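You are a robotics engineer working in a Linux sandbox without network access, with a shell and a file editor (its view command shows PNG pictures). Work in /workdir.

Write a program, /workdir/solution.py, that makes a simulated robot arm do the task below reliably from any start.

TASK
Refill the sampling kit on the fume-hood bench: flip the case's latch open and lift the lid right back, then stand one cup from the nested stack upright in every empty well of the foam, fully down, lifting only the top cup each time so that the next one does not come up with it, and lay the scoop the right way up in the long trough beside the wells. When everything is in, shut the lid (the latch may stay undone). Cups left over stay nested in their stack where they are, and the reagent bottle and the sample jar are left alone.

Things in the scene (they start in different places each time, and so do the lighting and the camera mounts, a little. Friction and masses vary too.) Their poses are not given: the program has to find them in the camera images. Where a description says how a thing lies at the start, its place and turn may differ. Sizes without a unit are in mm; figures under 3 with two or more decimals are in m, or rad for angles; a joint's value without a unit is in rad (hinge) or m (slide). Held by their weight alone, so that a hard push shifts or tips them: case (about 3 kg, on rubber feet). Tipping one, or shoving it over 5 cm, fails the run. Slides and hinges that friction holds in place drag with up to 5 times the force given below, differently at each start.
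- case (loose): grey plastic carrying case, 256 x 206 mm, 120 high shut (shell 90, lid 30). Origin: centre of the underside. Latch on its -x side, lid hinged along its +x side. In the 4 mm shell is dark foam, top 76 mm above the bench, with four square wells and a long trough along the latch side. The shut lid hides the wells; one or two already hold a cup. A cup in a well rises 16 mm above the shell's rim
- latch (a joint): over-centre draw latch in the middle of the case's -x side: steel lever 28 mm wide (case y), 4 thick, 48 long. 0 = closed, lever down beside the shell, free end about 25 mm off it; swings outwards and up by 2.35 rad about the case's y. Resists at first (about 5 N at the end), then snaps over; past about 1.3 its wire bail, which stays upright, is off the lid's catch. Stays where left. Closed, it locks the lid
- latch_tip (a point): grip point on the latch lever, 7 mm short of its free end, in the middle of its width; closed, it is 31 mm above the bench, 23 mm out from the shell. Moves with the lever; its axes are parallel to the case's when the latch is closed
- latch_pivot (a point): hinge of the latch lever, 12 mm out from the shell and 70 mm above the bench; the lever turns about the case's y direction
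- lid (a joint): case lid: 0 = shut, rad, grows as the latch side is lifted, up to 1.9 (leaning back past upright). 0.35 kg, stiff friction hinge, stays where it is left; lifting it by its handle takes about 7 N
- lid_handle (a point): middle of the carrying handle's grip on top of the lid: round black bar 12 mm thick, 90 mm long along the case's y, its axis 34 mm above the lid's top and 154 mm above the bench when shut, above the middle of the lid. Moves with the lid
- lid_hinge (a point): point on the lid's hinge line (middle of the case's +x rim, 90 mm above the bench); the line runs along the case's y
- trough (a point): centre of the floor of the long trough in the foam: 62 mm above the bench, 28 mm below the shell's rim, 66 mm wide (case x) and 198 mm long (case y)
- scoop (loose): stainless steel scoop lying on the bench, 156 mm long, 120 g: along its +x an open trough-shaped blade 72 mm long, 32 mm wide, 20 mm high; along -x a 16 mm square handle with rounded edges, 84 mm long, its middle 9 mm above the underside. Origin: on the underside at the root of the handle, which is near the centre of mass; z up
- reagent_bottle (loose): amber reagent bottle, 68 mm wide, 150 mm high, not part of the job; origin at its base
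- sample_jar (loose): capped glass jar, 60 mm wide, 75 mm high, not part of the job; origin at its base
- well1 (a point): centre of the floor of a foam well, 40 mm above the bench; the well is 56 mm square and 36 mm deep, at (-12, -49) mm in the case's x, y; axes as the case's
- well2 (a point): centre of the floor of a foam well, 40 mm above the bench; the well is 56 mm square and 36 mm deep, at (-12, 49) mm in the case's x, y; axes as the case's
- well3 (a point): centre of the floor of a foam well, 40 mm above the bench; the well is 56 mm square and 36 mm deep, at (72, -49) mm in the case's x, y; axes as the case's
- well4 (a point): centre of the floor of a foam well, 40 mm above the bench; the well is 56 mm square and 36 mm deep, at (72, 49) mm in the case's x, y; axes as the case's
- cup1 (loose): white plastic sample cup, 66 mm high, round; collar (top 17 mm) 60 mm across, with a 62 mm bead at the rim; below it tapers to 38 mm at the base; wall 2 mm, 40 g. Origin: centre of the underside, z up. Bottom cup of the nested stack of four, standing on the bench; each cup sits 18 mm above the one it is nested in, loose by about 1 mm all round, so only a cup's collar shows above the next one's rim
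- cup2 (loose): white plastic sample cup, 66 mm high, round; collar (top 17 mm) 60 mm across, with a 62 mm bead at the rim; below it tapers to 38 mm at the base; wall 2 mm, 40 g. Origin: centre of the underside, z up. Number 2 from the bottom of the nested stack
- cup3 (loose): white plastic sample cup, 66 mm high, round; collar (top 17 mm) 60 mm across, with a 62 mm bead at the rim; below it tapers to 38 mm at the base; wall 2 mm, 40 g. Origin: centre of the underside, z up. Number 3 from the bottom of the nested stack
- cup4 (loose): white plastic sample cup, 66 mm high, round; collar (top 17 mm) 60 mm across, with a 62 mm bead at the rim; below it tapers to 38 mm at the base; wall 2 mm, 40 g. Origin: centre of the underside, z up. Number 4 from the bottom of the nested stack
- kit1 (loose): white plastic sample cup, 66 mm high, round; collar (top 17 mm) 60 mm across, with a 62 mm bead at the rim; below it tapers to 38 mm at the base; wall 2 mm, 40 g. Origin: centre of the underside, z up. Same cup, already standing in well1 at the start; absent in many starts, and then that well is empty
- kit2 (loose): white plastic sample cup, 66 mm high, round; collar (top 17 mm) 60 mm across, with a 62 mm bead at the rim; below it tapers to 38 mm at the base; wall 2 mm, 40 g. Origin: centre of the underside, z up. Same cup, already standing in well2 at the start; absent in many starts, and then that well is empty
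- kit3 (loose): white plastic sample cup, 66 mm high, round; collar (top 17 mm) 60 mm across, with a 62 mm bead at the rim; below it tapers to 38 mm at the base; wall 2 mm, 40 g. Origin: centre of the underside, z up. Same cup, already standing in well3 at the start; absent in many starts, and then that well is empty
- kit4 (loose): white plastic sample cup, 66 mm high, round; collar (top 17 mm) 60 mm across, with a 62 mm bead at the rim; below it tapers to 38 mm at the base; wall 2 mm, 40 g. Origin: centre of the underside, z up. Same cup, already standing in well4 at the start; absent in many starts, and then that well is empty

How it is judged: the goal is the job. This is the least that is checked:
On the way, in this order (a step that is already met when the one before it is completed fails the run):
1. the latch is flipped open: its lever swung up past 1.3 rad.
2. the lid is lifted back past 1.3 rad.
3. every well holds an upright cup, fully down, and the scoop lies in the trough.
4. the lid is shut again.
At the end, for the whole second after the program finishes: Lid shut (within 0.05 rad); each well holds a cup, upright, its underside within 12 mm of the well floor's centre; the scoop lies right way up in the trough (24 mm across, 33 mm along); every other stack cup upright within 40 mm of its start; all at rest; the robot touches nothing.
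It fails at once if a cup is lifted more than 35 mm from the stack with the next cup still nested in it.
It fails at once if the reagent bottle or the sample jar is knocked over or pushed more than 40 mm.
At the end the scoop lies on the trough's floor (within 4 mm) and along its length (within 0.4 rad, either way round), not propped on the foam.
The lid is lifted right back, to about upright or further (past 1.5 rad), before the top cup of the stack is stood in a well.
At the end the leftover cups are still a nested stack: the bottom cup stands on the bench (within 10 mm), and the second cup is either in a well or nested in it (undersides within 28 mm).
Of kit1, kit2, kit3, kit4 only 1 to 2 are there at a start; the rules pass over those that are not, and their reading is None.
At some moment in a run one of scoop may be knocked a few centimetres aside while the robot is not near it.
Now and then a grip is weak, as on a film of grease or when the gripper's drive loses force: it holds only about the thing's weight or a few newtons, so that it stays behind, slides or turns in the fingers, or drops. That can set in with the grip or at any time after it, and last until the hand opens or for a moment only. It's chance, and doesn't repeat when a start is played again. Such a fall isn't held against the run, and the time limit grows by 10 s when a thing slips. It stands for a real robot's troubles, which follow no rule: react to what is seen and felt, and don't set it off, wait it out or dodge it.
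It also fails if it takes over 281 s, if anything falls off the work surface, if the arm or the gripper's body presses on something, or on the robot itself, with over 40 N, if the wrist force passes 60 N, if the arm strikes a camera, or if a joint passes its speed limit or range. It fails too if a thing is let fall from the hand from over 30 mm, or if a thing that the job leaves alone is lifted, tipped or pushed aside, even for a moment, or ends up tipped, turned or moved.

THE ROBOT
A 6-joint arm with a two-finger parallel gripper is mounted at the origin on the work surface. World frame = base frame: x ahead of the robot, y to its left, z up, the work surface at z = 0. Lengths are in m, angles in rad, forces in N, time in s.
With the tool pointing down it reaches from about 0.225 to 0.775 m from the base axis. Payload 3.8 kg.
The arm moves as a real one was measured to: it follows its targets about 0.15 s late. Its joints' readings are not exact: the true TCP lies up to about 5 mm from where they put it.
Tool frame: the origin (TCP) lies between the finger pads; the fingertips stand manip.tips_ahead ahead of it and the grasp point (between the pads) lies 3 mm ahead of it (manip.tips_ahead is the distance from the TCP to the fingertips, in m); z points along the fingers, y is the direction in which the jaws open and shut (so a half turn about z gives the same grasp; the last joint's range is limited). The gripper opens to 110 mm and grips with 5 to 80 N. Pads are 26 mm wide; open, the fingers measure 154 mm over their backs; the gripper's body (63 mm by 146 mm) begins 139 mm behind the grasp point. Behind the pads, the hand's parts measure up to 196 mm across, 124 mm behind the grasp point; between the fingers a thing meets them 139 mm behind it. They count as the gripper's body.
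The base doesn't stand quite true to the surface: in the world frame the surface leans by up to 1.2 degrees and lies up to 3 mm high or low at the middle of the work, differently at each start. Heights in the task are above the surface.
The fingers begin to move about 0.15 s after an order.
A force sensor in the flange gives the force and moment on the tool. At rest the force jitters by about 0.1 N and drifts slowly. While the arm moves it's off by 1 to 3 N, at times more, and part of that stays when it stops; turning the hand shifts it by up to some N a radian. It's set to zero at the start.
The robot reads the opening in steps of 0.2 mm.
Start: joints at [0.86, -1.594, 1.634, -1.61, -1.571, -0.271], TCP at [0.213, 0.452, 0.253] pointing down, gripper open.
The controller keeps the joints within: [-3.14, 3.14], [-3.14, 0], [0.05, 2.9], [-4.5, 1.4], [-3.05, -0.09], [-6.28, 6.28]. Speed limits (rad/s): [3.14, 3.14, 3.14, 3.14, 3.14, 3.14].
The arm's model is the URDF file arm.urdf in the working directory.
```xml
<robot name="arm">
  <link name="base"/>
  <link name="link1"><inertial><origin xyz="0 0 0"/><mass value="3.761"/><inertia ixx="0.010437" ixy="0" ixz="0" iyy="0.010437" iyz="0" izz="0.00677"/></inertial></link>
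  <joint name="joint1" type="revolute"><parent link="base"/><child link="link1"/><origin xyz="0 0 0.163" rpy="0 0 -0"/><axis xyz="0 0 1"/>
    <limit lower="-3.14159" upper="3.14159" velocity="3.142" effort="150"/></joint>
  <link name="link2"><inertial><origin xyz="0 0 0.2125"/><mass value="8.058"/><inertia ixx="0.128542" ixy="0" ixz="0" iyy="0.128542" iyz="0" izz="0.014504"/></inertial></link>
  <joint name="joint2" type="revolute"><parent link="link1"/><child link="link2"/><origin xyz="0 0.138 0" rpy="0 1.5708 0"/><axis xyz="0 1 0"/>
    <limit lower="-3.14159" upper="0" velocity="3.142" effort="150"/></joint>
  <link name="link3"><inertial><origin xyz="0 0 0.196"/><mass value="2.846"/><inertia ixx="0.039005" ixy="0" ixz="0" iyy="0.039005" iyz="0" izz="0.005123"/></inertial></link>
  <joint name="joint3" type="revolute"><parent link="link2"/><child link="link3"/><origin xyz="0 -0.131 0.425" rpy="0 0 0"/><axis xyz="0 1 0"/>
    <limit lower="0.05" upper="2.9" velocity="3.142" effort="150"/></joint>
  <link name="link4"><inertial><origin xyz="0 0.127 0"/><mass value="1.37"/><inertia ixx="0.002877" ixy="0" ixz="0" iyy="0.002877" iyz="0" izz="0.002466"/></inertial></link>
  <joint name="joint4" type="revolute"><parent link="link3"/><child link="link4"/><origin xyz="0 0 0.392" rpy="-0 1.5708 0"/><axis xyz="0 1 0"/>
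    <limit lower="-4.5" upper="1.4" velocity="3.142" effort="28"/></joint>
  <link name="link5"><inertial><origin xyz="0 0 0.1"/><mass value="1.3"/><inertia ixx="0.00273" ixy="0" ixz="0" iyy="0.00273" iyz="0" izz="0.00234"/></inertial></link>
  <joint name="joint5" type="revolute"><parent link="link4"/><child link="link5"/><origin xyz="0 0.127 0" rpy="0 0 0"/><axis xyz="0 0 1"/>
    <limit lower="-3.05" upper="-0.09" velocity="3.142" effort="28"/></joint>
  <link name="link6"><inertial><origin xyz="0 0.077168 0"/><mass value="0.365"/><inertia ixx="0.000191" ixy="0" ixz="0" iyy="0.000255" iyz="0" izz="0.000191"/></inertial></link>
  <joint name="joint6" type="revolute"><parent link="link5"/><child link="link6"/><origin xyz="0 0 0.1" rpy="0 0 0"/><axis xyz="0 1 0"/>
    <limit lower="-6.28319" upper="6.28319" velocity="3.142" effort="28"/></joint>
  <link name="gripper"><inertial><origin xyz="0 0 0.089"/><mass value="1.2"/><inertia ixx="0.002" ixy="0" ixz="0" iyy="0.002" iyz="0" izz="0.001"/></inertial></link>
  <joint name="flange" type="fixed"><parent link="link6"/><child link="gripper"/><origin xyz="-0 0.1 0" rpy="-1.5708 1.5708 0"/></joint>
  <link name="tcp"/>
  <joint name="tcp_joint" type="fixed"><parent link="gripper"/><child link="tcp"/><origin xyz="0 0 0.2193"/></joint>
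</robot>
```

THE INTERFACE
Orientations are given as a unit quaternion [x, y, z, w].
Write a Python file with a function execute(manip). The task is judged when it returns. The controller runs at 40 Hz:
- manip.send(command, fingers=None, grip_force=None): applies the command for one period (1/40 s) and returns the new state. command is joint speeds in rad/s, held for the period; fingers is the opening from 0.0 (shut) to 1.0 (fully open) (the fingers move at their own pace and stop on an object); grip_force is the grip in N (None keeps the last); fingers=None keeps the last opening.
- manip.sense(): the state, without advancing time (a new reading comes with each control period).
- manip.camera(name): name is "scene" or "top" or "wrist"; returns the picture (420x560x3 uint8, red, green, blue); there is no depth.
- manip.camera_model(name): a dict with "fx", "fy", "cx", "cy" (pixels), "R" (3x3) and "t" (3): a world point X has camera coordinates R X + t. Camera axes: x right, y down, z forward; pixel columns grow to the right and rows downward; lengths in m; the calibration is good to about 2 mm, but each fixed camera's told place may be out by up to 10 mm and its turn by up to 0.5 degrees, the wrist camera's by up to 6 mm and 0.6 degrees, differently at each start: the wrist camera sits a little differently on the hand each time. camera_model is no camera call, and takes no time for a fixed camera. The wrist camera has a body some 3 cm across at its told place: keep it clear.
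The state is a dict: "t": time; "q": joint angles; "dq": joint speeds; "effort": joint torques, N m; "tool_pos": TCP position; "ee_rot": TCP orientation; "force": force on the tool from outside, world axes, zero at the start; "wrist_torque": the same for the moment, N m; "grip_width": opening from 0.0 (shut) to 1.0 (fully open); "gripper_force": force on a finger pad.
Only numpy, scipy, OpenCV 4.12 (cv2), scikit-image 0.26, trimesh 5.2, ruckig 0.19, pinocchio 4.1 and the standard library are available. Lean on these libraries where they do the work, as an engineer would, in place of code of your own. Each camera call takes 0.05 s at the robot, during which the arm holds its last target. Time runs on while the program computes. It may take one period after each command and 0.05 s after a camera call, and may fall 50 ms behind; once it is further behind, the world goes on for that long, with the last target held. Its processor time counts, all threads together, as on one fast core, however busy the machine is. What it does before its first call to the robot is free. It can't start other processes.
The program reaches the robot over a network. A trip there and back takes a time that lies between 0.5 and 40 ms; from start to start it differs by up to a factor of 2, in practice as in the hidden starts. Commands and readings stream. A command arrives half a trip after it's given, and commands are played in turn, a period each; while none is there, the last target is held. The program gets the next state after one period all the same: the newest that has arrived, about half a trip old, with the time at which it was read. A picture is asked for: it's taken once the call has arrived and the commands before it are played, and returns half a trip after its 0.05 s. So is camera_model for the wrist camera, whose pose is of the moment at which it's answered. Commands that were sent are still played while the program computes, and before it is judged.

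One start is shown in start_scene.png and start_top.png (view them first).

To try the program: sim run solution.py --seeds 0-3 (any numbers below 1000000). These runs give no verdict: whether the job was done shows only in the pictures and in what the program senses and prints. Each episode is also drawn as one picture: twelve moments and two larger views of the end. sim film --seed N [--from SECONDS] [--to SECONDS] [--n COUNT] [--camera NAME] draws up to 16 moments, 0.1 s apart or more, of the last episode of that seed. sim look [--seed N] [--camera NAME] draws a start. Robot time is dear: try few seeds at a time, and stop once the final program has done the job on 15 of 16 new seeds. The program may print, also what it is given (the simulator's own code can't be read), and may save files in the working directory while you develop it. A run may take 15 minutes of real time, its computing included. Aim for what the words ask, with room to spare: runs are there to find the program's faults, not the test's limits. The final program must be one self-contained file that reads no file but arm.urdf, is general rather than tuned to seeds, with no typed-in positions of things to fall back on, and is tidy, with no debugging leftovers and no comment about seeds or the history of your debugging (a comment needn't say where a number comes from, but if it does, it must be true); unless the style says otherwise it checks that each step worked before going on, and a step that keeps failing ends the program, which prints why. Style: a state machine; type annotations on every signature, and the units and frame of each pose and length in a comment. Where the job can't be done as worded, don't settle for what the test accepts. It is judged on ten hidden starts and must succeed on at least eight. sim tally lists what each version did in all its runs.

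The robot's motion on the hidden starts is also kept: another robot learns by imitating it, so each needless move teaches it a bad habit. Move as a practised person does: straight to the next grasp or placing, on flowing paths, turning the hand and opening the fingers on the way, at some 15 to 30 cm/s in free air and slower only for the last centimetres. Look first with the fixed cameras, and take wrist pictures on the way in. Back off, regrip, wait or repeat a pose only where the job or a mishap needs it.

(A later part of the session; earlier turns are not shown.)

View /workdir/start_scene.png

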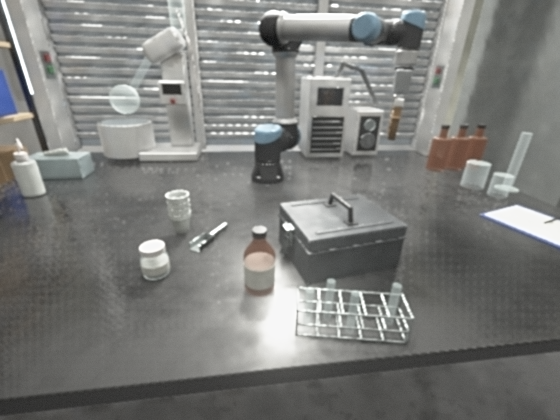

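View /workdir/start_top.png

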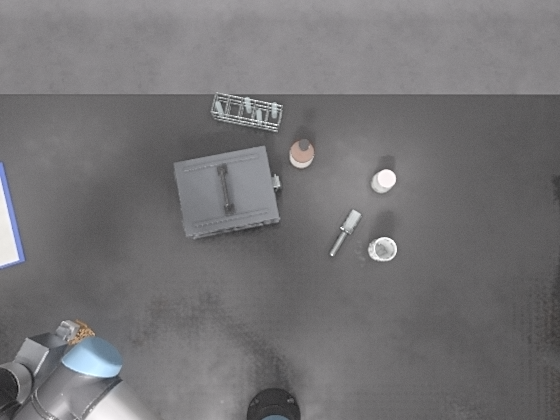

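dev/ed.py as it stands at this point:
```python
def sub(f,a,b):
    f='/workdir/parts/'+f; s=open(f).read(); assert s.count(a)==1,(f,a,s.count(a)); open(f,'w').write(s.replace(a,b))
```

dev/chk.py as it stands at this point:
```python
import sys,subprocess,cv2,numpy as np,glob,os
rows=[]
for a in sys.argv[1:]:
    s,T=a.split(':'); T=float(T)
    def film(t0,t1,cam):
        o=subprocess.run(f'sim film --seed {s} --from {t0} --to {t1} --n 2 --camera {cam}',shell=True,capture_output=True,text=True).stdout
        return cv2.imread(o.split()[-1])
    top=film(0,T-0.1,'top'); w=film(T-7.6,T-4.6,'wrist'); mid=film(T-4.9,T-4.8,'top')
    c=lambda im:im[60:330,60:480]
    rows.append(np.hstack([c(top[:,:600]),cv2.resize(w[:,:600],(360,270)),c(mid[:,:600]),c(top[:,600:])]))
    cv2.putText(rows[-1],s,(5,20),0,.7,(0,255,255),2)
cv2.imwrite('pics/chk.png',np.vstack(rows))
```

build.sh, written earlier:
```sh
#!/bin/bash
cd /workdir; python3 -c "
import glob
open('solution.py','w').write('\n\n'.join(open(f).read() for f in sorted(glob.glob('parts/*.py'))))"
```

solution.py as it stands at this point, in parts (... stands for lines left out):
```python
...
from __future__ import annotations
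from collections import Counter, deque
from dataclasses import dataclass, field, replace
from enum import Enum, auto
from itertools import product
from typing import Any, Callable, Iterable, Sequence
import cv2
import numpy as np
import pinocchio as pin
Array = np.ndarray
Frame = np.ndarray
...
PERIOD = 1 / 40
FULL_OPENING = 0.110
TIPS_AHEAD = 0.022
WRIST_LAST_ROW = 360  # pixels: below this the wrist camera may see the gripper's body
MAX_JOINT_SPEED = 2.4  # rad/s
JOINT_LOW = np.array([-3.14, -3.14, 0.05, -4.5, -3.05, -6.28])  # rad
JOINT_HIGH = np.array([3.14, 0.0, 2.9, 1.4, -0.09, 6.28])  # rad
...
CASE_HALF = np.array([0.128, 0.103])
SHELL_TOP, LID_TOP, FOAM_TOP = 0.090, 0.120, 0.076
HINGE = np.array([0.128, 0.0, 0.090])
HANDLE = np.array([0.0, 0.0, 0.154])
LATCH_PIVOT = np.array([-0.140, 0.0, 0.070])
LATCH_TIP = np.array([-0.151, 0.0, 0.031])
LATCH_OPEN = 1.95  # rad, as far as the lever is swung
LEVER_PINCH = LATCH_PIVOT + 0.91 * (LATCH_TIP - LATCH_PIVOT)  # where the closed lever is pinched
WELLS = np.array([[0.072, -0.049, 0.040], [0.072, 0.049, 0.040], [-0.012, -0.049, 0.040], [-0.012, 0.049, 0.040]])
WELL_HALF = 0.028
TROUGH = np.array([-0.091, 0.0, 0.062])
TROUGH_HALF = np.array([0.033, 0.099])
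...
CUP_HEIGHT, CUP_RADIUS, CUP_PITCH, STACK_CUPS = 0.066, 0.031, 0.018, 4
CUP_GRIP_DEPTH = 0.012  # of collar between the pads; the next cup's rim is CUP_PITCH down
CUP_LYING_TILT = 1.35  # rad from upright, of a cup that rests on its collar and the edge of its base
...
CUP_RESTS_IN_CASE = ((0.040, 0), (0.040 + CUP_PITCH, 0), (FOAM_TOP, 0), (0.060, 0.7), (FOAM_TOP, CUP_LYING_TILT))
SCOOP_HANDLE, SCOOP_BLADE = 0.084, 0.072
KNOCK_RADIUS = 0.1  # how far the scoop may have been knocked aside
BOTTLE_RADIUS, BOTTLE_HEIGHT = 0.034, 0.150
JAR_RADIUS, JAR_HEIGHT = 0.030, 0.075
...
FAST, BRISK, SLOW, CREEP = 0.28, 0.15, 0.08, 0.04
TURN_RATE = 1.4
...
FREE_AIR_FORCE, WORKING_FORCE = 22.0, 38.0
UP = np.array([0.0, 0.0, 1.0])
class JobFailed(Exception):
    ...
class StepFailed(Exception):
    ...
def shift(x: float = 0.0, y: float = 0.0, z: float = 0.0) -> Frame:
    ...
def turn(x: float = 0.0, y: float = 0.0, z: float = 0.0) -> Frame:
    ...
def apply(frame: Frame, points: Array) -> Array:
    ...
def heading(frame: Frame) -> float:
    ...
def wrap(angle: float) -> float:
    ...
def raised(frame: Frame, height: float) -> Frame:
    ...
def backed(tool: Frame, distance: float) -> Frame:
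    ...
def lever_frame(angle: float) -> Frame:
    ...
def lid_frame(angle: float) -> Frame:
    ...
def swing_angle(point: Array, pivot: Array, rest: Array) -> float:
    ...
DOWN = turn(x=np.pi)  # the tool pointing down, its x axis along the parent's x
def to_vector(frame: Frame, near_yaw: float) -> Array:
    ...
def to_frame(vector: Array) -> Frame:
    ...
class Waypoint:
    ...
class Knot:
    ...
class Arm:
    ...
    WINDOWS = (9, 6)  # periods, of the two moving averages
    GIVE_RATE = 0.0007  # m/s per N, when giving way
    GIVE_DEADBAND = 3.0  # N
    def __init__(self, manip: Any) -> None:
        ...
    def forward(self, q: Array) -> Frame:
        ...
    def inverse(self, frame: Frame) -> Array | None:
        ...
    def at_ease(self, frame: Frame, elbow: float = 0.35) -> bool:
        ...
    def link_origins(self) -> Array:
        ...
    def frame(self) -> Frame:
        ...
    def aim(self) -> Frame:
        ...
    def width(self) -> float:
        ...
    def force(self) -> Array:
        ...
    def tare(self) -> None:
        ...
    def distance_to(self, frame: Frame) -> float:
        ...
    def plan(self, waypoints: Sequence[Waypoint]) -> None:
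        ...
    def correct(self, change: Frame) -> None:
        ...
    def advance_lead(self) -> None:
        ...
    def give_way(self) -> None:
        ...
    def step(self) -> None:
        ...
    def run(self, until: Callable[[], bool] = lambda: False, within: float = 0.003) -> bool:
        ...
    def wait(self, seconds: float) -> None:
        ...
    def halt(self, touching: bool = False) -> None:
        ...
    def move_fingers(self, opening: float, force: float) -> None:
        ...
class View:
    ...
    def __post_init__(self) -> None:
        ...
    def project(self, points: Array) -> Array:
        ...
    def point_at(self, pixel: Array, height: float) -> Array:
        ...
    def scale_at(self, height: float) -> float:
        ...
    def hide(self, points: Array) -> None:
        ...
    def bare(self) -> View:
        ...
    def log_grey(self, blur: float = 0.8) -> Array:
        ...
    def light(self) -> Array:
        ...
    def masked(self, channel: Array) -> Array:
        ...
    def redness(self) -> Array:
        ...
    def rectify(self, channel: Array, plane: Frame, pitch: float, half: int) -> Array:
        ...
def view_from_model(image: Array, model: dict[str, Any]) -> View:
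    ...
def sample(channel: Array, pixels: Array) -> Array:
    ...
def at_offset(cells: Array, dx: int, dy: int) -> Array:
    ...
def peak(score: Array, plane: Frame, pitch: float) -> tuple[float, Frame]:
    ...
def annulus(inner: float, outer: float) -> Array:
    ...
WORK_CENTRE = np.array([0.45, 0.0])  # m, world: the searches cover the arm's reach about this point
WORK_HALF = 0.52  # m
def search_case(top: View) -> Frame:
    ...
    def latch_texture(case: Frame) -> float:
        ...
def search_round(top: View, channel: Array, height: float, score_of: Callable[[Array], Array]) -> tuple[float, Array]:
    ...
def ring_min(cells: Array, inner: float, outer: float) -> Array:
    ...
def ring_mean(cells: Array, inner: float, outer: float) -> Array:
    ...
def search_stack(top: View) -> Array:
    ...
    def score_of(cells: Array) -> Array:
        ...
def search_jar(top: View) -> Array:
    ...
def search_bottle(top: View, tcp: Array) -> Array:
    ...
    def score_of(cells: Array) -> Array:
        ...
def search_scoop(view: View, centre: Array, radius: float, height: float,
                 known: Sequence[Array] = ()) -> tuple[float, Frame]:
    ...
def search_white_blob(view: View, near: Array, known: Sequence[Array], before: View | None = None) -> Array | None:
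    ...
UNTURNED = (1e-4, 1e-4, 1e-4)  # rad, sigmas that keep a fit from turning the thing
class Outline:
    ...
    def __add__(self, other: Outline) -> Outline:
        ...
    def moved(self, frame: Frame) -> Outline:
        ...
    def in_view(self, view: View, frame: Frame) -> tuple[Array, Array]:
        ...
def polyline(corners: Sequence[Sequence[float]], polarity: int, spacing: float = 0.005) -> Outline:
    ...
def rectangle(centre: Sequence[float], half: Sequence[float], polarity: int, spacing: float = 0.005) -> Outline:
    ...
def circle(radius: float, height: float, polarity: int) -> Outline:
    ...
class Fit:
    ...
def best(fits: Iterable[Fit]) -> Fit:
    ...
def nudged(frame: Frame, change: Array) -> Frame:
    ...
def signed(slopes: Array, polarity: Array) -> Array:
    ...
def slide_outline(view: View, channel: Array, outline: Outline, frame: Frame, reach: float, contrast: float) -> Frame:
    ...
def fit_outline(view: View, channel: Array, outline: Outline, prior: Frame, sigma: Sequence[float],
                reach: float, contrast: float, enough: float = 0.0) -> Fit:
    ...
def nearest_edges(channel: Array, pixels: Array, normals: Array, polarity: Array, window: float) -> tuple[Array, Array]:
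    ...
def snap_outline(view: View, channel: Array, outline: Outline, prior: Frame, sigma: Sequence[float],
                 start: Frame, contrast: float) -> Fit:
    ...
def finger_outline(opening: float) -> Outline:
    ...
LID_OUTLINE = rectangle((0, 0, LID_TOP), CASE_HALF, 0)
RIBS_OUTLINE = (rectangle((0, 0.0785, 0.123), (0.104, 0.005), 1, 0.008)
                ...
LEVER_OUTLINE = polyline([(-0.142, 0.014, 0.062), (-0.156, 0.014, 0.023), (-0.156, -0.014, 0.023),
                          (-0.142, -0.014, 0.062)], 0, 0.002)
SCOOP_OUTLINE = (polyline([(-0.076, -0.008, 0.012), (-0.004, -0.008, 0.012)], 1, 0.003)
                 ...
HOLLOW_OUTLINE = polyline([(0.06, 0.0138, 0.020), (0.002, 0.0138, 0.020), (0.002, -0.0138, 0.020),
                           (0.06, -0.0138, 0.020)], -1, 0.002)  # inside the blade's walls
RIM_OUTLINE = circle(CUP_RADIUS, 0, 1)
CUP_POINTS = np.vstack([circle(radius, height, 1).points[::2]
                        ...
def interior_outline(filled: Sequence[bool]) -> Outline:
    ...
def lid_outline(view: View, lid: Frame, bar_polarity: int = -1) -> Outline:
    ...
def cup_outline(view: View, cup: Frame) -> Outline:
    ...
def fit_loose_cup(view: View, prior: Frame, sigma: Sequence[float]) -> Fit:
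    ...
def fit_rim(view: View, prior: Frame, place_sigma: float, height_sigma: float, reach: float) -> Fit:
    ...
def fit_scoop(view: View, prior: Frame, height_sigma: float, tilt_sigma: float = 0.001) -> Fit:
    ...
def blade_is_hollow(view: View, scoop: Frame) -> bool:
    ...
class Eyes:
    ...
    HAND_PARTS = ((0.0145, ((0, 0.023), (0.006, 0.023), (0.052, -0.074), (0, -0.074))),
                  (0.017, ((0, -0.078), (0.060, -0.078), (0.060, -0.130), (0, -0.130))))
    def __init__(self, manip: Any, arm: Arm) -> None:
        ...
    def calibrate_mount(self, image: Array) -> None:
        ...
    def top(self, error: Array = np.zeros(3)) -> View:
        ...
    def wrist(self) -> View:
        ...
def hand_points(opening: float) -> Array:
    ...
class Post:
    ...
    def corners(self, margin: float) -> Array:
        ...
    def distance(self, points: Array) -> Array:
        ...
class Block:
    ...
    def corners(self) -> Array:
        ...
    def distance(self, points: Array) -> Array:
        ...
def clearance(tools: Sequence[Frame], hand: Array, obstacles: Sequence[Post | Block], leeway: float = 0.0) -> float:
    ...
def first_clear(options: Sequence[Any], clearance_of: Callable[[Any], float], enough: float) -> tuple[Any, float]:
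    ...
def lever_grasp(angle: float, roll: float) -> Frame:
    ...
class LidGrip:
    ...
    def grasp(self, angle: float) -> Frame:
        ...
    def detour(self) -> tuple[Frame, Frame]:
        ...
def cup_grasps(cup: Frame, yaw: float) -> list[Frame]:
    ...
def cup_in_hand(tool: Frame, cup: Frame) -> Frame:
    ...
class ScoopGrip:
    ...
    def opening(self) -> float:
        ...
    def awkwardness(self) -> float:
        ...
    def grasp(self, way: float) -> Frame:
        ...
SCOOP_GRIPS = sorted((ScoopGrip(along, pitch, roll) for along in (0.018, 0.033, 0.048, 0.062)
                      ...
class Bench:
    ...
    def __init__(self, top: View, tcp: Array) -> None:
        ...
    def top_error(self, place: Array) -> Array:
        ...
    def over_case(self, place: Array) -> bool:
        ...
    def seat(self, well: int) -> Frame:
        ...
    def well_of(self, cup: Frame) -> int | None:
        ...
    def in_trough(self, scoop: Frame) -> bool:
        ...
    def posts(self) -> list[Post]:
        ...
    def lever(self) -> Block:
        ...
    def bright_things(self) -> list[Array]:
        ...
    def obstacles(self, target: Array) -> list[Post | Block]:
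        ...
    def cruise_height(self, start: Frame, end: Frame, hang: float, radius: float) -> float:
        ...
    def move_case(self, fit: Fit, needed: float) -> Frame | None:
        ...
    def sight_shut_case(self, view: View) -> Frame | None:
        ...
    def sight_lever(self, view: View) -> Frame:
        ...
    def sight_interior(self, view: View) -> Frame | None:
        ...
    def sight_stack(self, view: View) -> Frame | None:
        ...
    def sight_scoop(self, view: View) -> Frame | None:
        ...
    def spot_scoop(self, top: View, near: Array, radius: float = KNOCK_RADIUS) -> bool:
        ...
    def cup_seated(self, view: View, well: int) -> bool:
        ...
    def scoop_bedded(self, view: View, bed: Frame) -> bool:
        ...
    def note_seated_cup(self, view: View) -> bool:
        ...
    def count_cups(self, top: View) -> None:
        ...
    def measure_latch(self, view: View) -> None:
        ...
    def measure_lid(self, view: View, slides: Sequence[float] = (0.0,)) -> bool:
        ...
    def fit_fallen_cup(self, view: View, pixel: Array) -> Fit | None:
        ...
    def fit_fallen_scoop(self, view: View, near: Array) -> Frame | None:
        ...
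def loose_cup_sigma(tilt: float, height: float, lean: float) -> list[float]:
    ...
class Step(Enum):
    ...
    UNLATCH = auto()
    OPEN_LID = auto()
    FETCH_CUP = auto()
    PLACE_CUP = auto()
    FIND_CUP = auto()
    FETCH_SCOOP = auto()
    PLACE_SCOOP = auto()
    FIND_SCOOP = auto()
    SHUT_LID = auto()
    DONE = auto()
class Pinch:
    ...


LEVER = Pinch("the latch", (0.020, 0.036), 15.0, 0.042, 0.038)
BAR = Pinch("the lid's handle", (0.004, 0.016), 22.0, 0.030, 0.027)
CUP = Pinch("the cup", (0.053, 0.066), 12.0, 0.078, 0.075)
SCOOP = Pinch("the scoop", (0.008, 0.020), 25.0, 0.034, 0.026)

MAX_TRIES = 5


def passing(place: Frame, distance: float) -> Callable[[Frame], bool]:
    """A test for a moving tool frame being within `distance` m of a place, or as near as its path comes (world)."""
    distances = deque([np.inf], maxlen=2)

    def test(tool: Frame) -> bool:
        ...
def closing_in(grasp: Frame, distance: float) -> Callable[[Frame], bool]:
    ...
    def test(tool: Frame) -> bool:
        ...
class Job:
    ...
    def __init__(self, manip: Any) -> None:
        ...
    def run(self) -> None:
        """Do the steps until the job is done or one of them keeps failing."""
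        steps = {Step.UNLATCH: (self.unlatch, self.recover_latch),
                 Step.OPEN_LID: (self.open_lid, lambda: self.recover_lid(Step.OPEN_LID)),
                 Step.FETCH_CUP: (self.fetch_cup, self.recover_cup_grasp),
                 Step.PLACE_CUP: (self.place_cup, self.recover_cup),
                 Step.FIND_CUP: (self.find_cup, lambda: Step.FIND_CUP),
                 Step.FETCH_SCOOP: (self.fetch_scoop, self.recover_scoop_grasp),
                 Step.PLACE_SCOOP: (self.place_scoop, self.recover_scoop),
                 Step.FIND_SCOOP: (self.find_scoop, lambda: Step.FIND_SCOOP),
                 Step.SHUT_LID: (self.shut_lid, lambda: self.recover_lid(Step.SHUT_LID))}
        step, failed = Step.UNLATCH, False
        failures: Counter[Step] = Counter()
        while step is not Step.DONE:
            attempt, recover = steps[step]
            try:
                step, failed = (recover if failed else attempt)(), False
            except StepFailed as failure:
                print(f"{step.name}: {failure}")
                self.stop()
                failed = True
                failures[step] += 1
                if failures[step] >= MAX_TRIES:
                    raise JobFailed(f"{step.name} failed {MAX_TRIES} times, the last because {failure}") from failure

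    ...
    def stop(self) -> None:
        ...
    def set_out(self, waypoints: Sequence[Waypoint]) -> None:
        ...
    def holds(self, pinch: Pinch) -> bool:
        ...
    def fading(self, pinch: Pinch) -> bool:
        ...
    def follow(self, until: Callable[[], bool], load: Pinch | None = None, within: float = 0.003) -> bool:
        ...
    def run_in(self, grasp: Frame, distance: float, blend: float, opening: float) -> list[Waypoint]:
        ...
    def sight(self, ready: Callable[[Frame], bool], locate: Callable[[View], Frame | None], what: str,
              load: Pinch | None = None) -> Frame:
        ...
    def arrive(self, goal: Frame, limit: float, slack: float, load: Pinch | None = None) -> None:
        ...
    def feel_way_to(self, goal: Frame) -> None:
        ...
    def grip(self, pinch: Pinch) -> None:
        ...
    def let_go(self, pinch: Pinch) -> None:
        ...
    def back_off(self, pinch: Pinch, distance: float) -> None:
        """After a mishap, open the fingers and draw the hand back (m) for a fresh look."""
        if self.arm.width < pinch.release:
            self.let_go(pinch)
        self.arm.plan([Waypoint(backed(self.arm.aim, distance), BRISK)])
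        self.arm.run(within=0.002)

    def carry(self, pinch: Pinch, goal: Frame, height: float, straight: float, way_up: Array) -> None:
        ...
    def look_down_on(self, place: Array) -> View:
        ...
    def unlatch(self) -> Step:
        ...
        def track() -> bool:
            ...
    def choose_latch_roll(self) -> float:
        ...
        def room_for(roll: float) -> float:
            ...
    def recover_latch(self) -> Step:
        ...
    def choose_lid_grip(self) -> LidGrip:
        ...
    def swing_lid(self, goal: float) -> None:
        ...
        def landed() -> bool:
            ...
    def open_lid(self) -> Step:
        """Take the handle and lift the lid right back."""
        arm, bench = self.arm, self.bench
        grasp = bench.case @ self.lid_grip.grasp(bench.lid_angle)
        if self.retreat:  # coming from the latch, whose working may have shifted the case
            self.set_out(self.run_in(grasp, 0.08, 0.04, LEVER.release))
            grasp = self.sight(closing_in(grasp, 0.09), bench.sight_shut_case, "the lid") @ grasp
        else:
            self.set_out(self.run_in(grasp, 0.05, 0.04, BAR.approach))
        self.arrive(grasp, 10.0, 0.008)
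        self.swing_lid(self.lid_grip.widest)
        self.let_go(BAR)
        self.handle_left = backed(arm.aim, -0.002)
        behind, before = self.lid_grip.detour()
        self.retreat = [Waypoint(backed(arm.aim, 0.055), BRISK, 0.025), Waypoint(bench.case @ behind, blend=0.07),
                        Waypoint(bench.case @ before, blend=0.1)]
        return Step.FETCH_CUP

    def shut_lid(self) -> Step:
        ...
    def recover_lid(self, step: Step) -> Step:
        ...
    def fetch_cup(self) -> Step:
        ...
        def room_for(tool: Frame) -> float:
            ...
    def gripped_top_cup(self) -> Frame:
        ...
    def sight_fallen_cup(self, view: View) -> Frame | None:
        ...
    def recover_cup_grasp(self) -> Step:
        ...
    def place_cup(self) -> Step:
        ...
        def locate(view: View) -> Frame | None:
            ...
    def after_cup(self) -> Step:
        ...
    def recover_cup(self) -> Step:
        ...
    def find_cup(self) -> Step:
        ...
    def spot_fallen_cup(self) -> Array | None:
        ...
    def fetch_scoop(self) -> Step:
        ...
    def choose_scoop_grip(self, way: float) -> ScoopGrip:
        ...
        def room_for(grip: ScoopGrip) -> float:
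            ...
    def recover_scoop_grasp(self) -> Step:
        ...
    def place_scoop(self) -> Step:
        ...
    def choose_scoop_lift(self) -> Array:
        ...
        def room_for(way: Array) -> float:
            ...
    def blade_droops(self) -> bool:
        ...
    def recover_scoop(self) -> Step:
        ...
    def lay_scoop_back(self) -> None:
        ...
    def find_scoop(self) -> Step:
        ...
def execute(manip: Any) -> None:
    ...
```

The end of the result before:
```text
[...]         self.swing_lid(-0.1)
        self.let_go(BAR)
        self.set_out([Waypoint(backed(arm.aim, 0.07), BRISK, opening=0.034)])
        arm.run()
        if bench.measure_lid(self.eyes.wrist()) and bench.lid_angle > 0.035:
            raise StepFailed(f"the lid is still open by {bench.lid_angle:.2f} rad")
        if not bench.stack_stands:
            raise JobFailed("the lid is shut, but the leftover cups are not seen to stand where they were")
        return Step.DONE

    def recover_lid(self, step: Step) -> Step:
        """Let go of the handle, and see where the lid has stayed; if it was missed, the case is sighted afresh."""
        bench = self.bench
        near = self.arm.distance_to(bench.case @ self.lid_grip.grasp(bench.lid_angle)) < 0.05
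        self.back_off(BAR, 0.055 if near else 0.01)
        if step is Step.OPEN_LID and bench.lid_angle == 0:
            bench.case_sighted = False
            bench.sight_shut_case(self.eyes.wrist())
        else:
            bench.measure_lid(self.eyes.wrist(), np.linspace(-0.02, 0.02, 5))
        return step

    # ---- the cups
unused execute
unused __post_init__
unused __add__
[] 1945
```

```bash
cd /workdir/dev; python3 - <<'E'
from ed import sub
sub('6_job.py','''                step, failed = (recover if failed else attempt)(), False
''','''                following = (recover if failed else attempt)()
                if step is Step.PLACE_CUP and not failed:
                    failures.clear()  # each cup has its own tries
                step, failed = following, False
''')
sub('6_job.py','MAX_TRIES = 5','MAX_TRIES = 6')
sub('6_job.py','''        self.swing_lid(self.lid_grip.widest)
''','''        self.swing_lid(self.lid_grip.widest)
        if bench.lid_angle < 1.53:
            raise StepFailed(f"the lid has only opened to {bench.lid_angle:.2f} rad")
''')
sub('6_job.py','''"""After a mishap, open the fingers and draw the hand back (m) for a fresh look."""''','''"""Open the fingers and draw the hand back (m) for a fresh look."""''')
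E
../build.sh; cd ..; md5sum solution.py; sim run solution.py --seeds 232-235 | tee /tmp/o.txt | grep -v "drawn\|printed"; python3 dev/chk.py $(grep -oP '^seed \K\d+: ran \([\d.]+' /tmp/o.txt | sed 's/ ran (//')
```

View /workdir/pics/chk.png

```text
eca64a305dfce904c602df2d29b6210c  solution.py
seed 232: ran (58.73 s, 0.25 s of it while the program computed)
  peaks (forces smoothed over 0.04 s; joint_speed as a share of its limit): {'wrist_N': 19.11, 'joint_speed': 0.5}
    PLACE_SCOOP: the grip on the scoop faded
    The kit is refilled and its lid is shut.
seed 233: ran (50.24 s, 0.07 s of it while the program computed)
  peaks (forces smoothed over 0.04 s; joint_speed as a share of its limit): {'wrist_N': 24.33, 'joint_speed': 0.4}
    The kit is refilled and its lid is shut.
seed 234: ran (46.36 s, 0.23 s of it while the program computed)
  peaks (forces smoothed over 0.04 s; joint_speed as a share of its limit): {'wrist_N': 21.56, 'joint_speed': 0.58}
    PLACE_SCOOP: the grip on the scoop faded
    The kit is refilled and its lid is shut.
seed 235: ran (47.5 s, 0.08 s of it while the program computed)
  peaks (forces smoothed over 0.04 s; joint_speed as a share of its limit): {'wrist_N': 25.84, 'joint_speed': 0.4}
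    The kit is refilled and its lid is shut.
4 run
```

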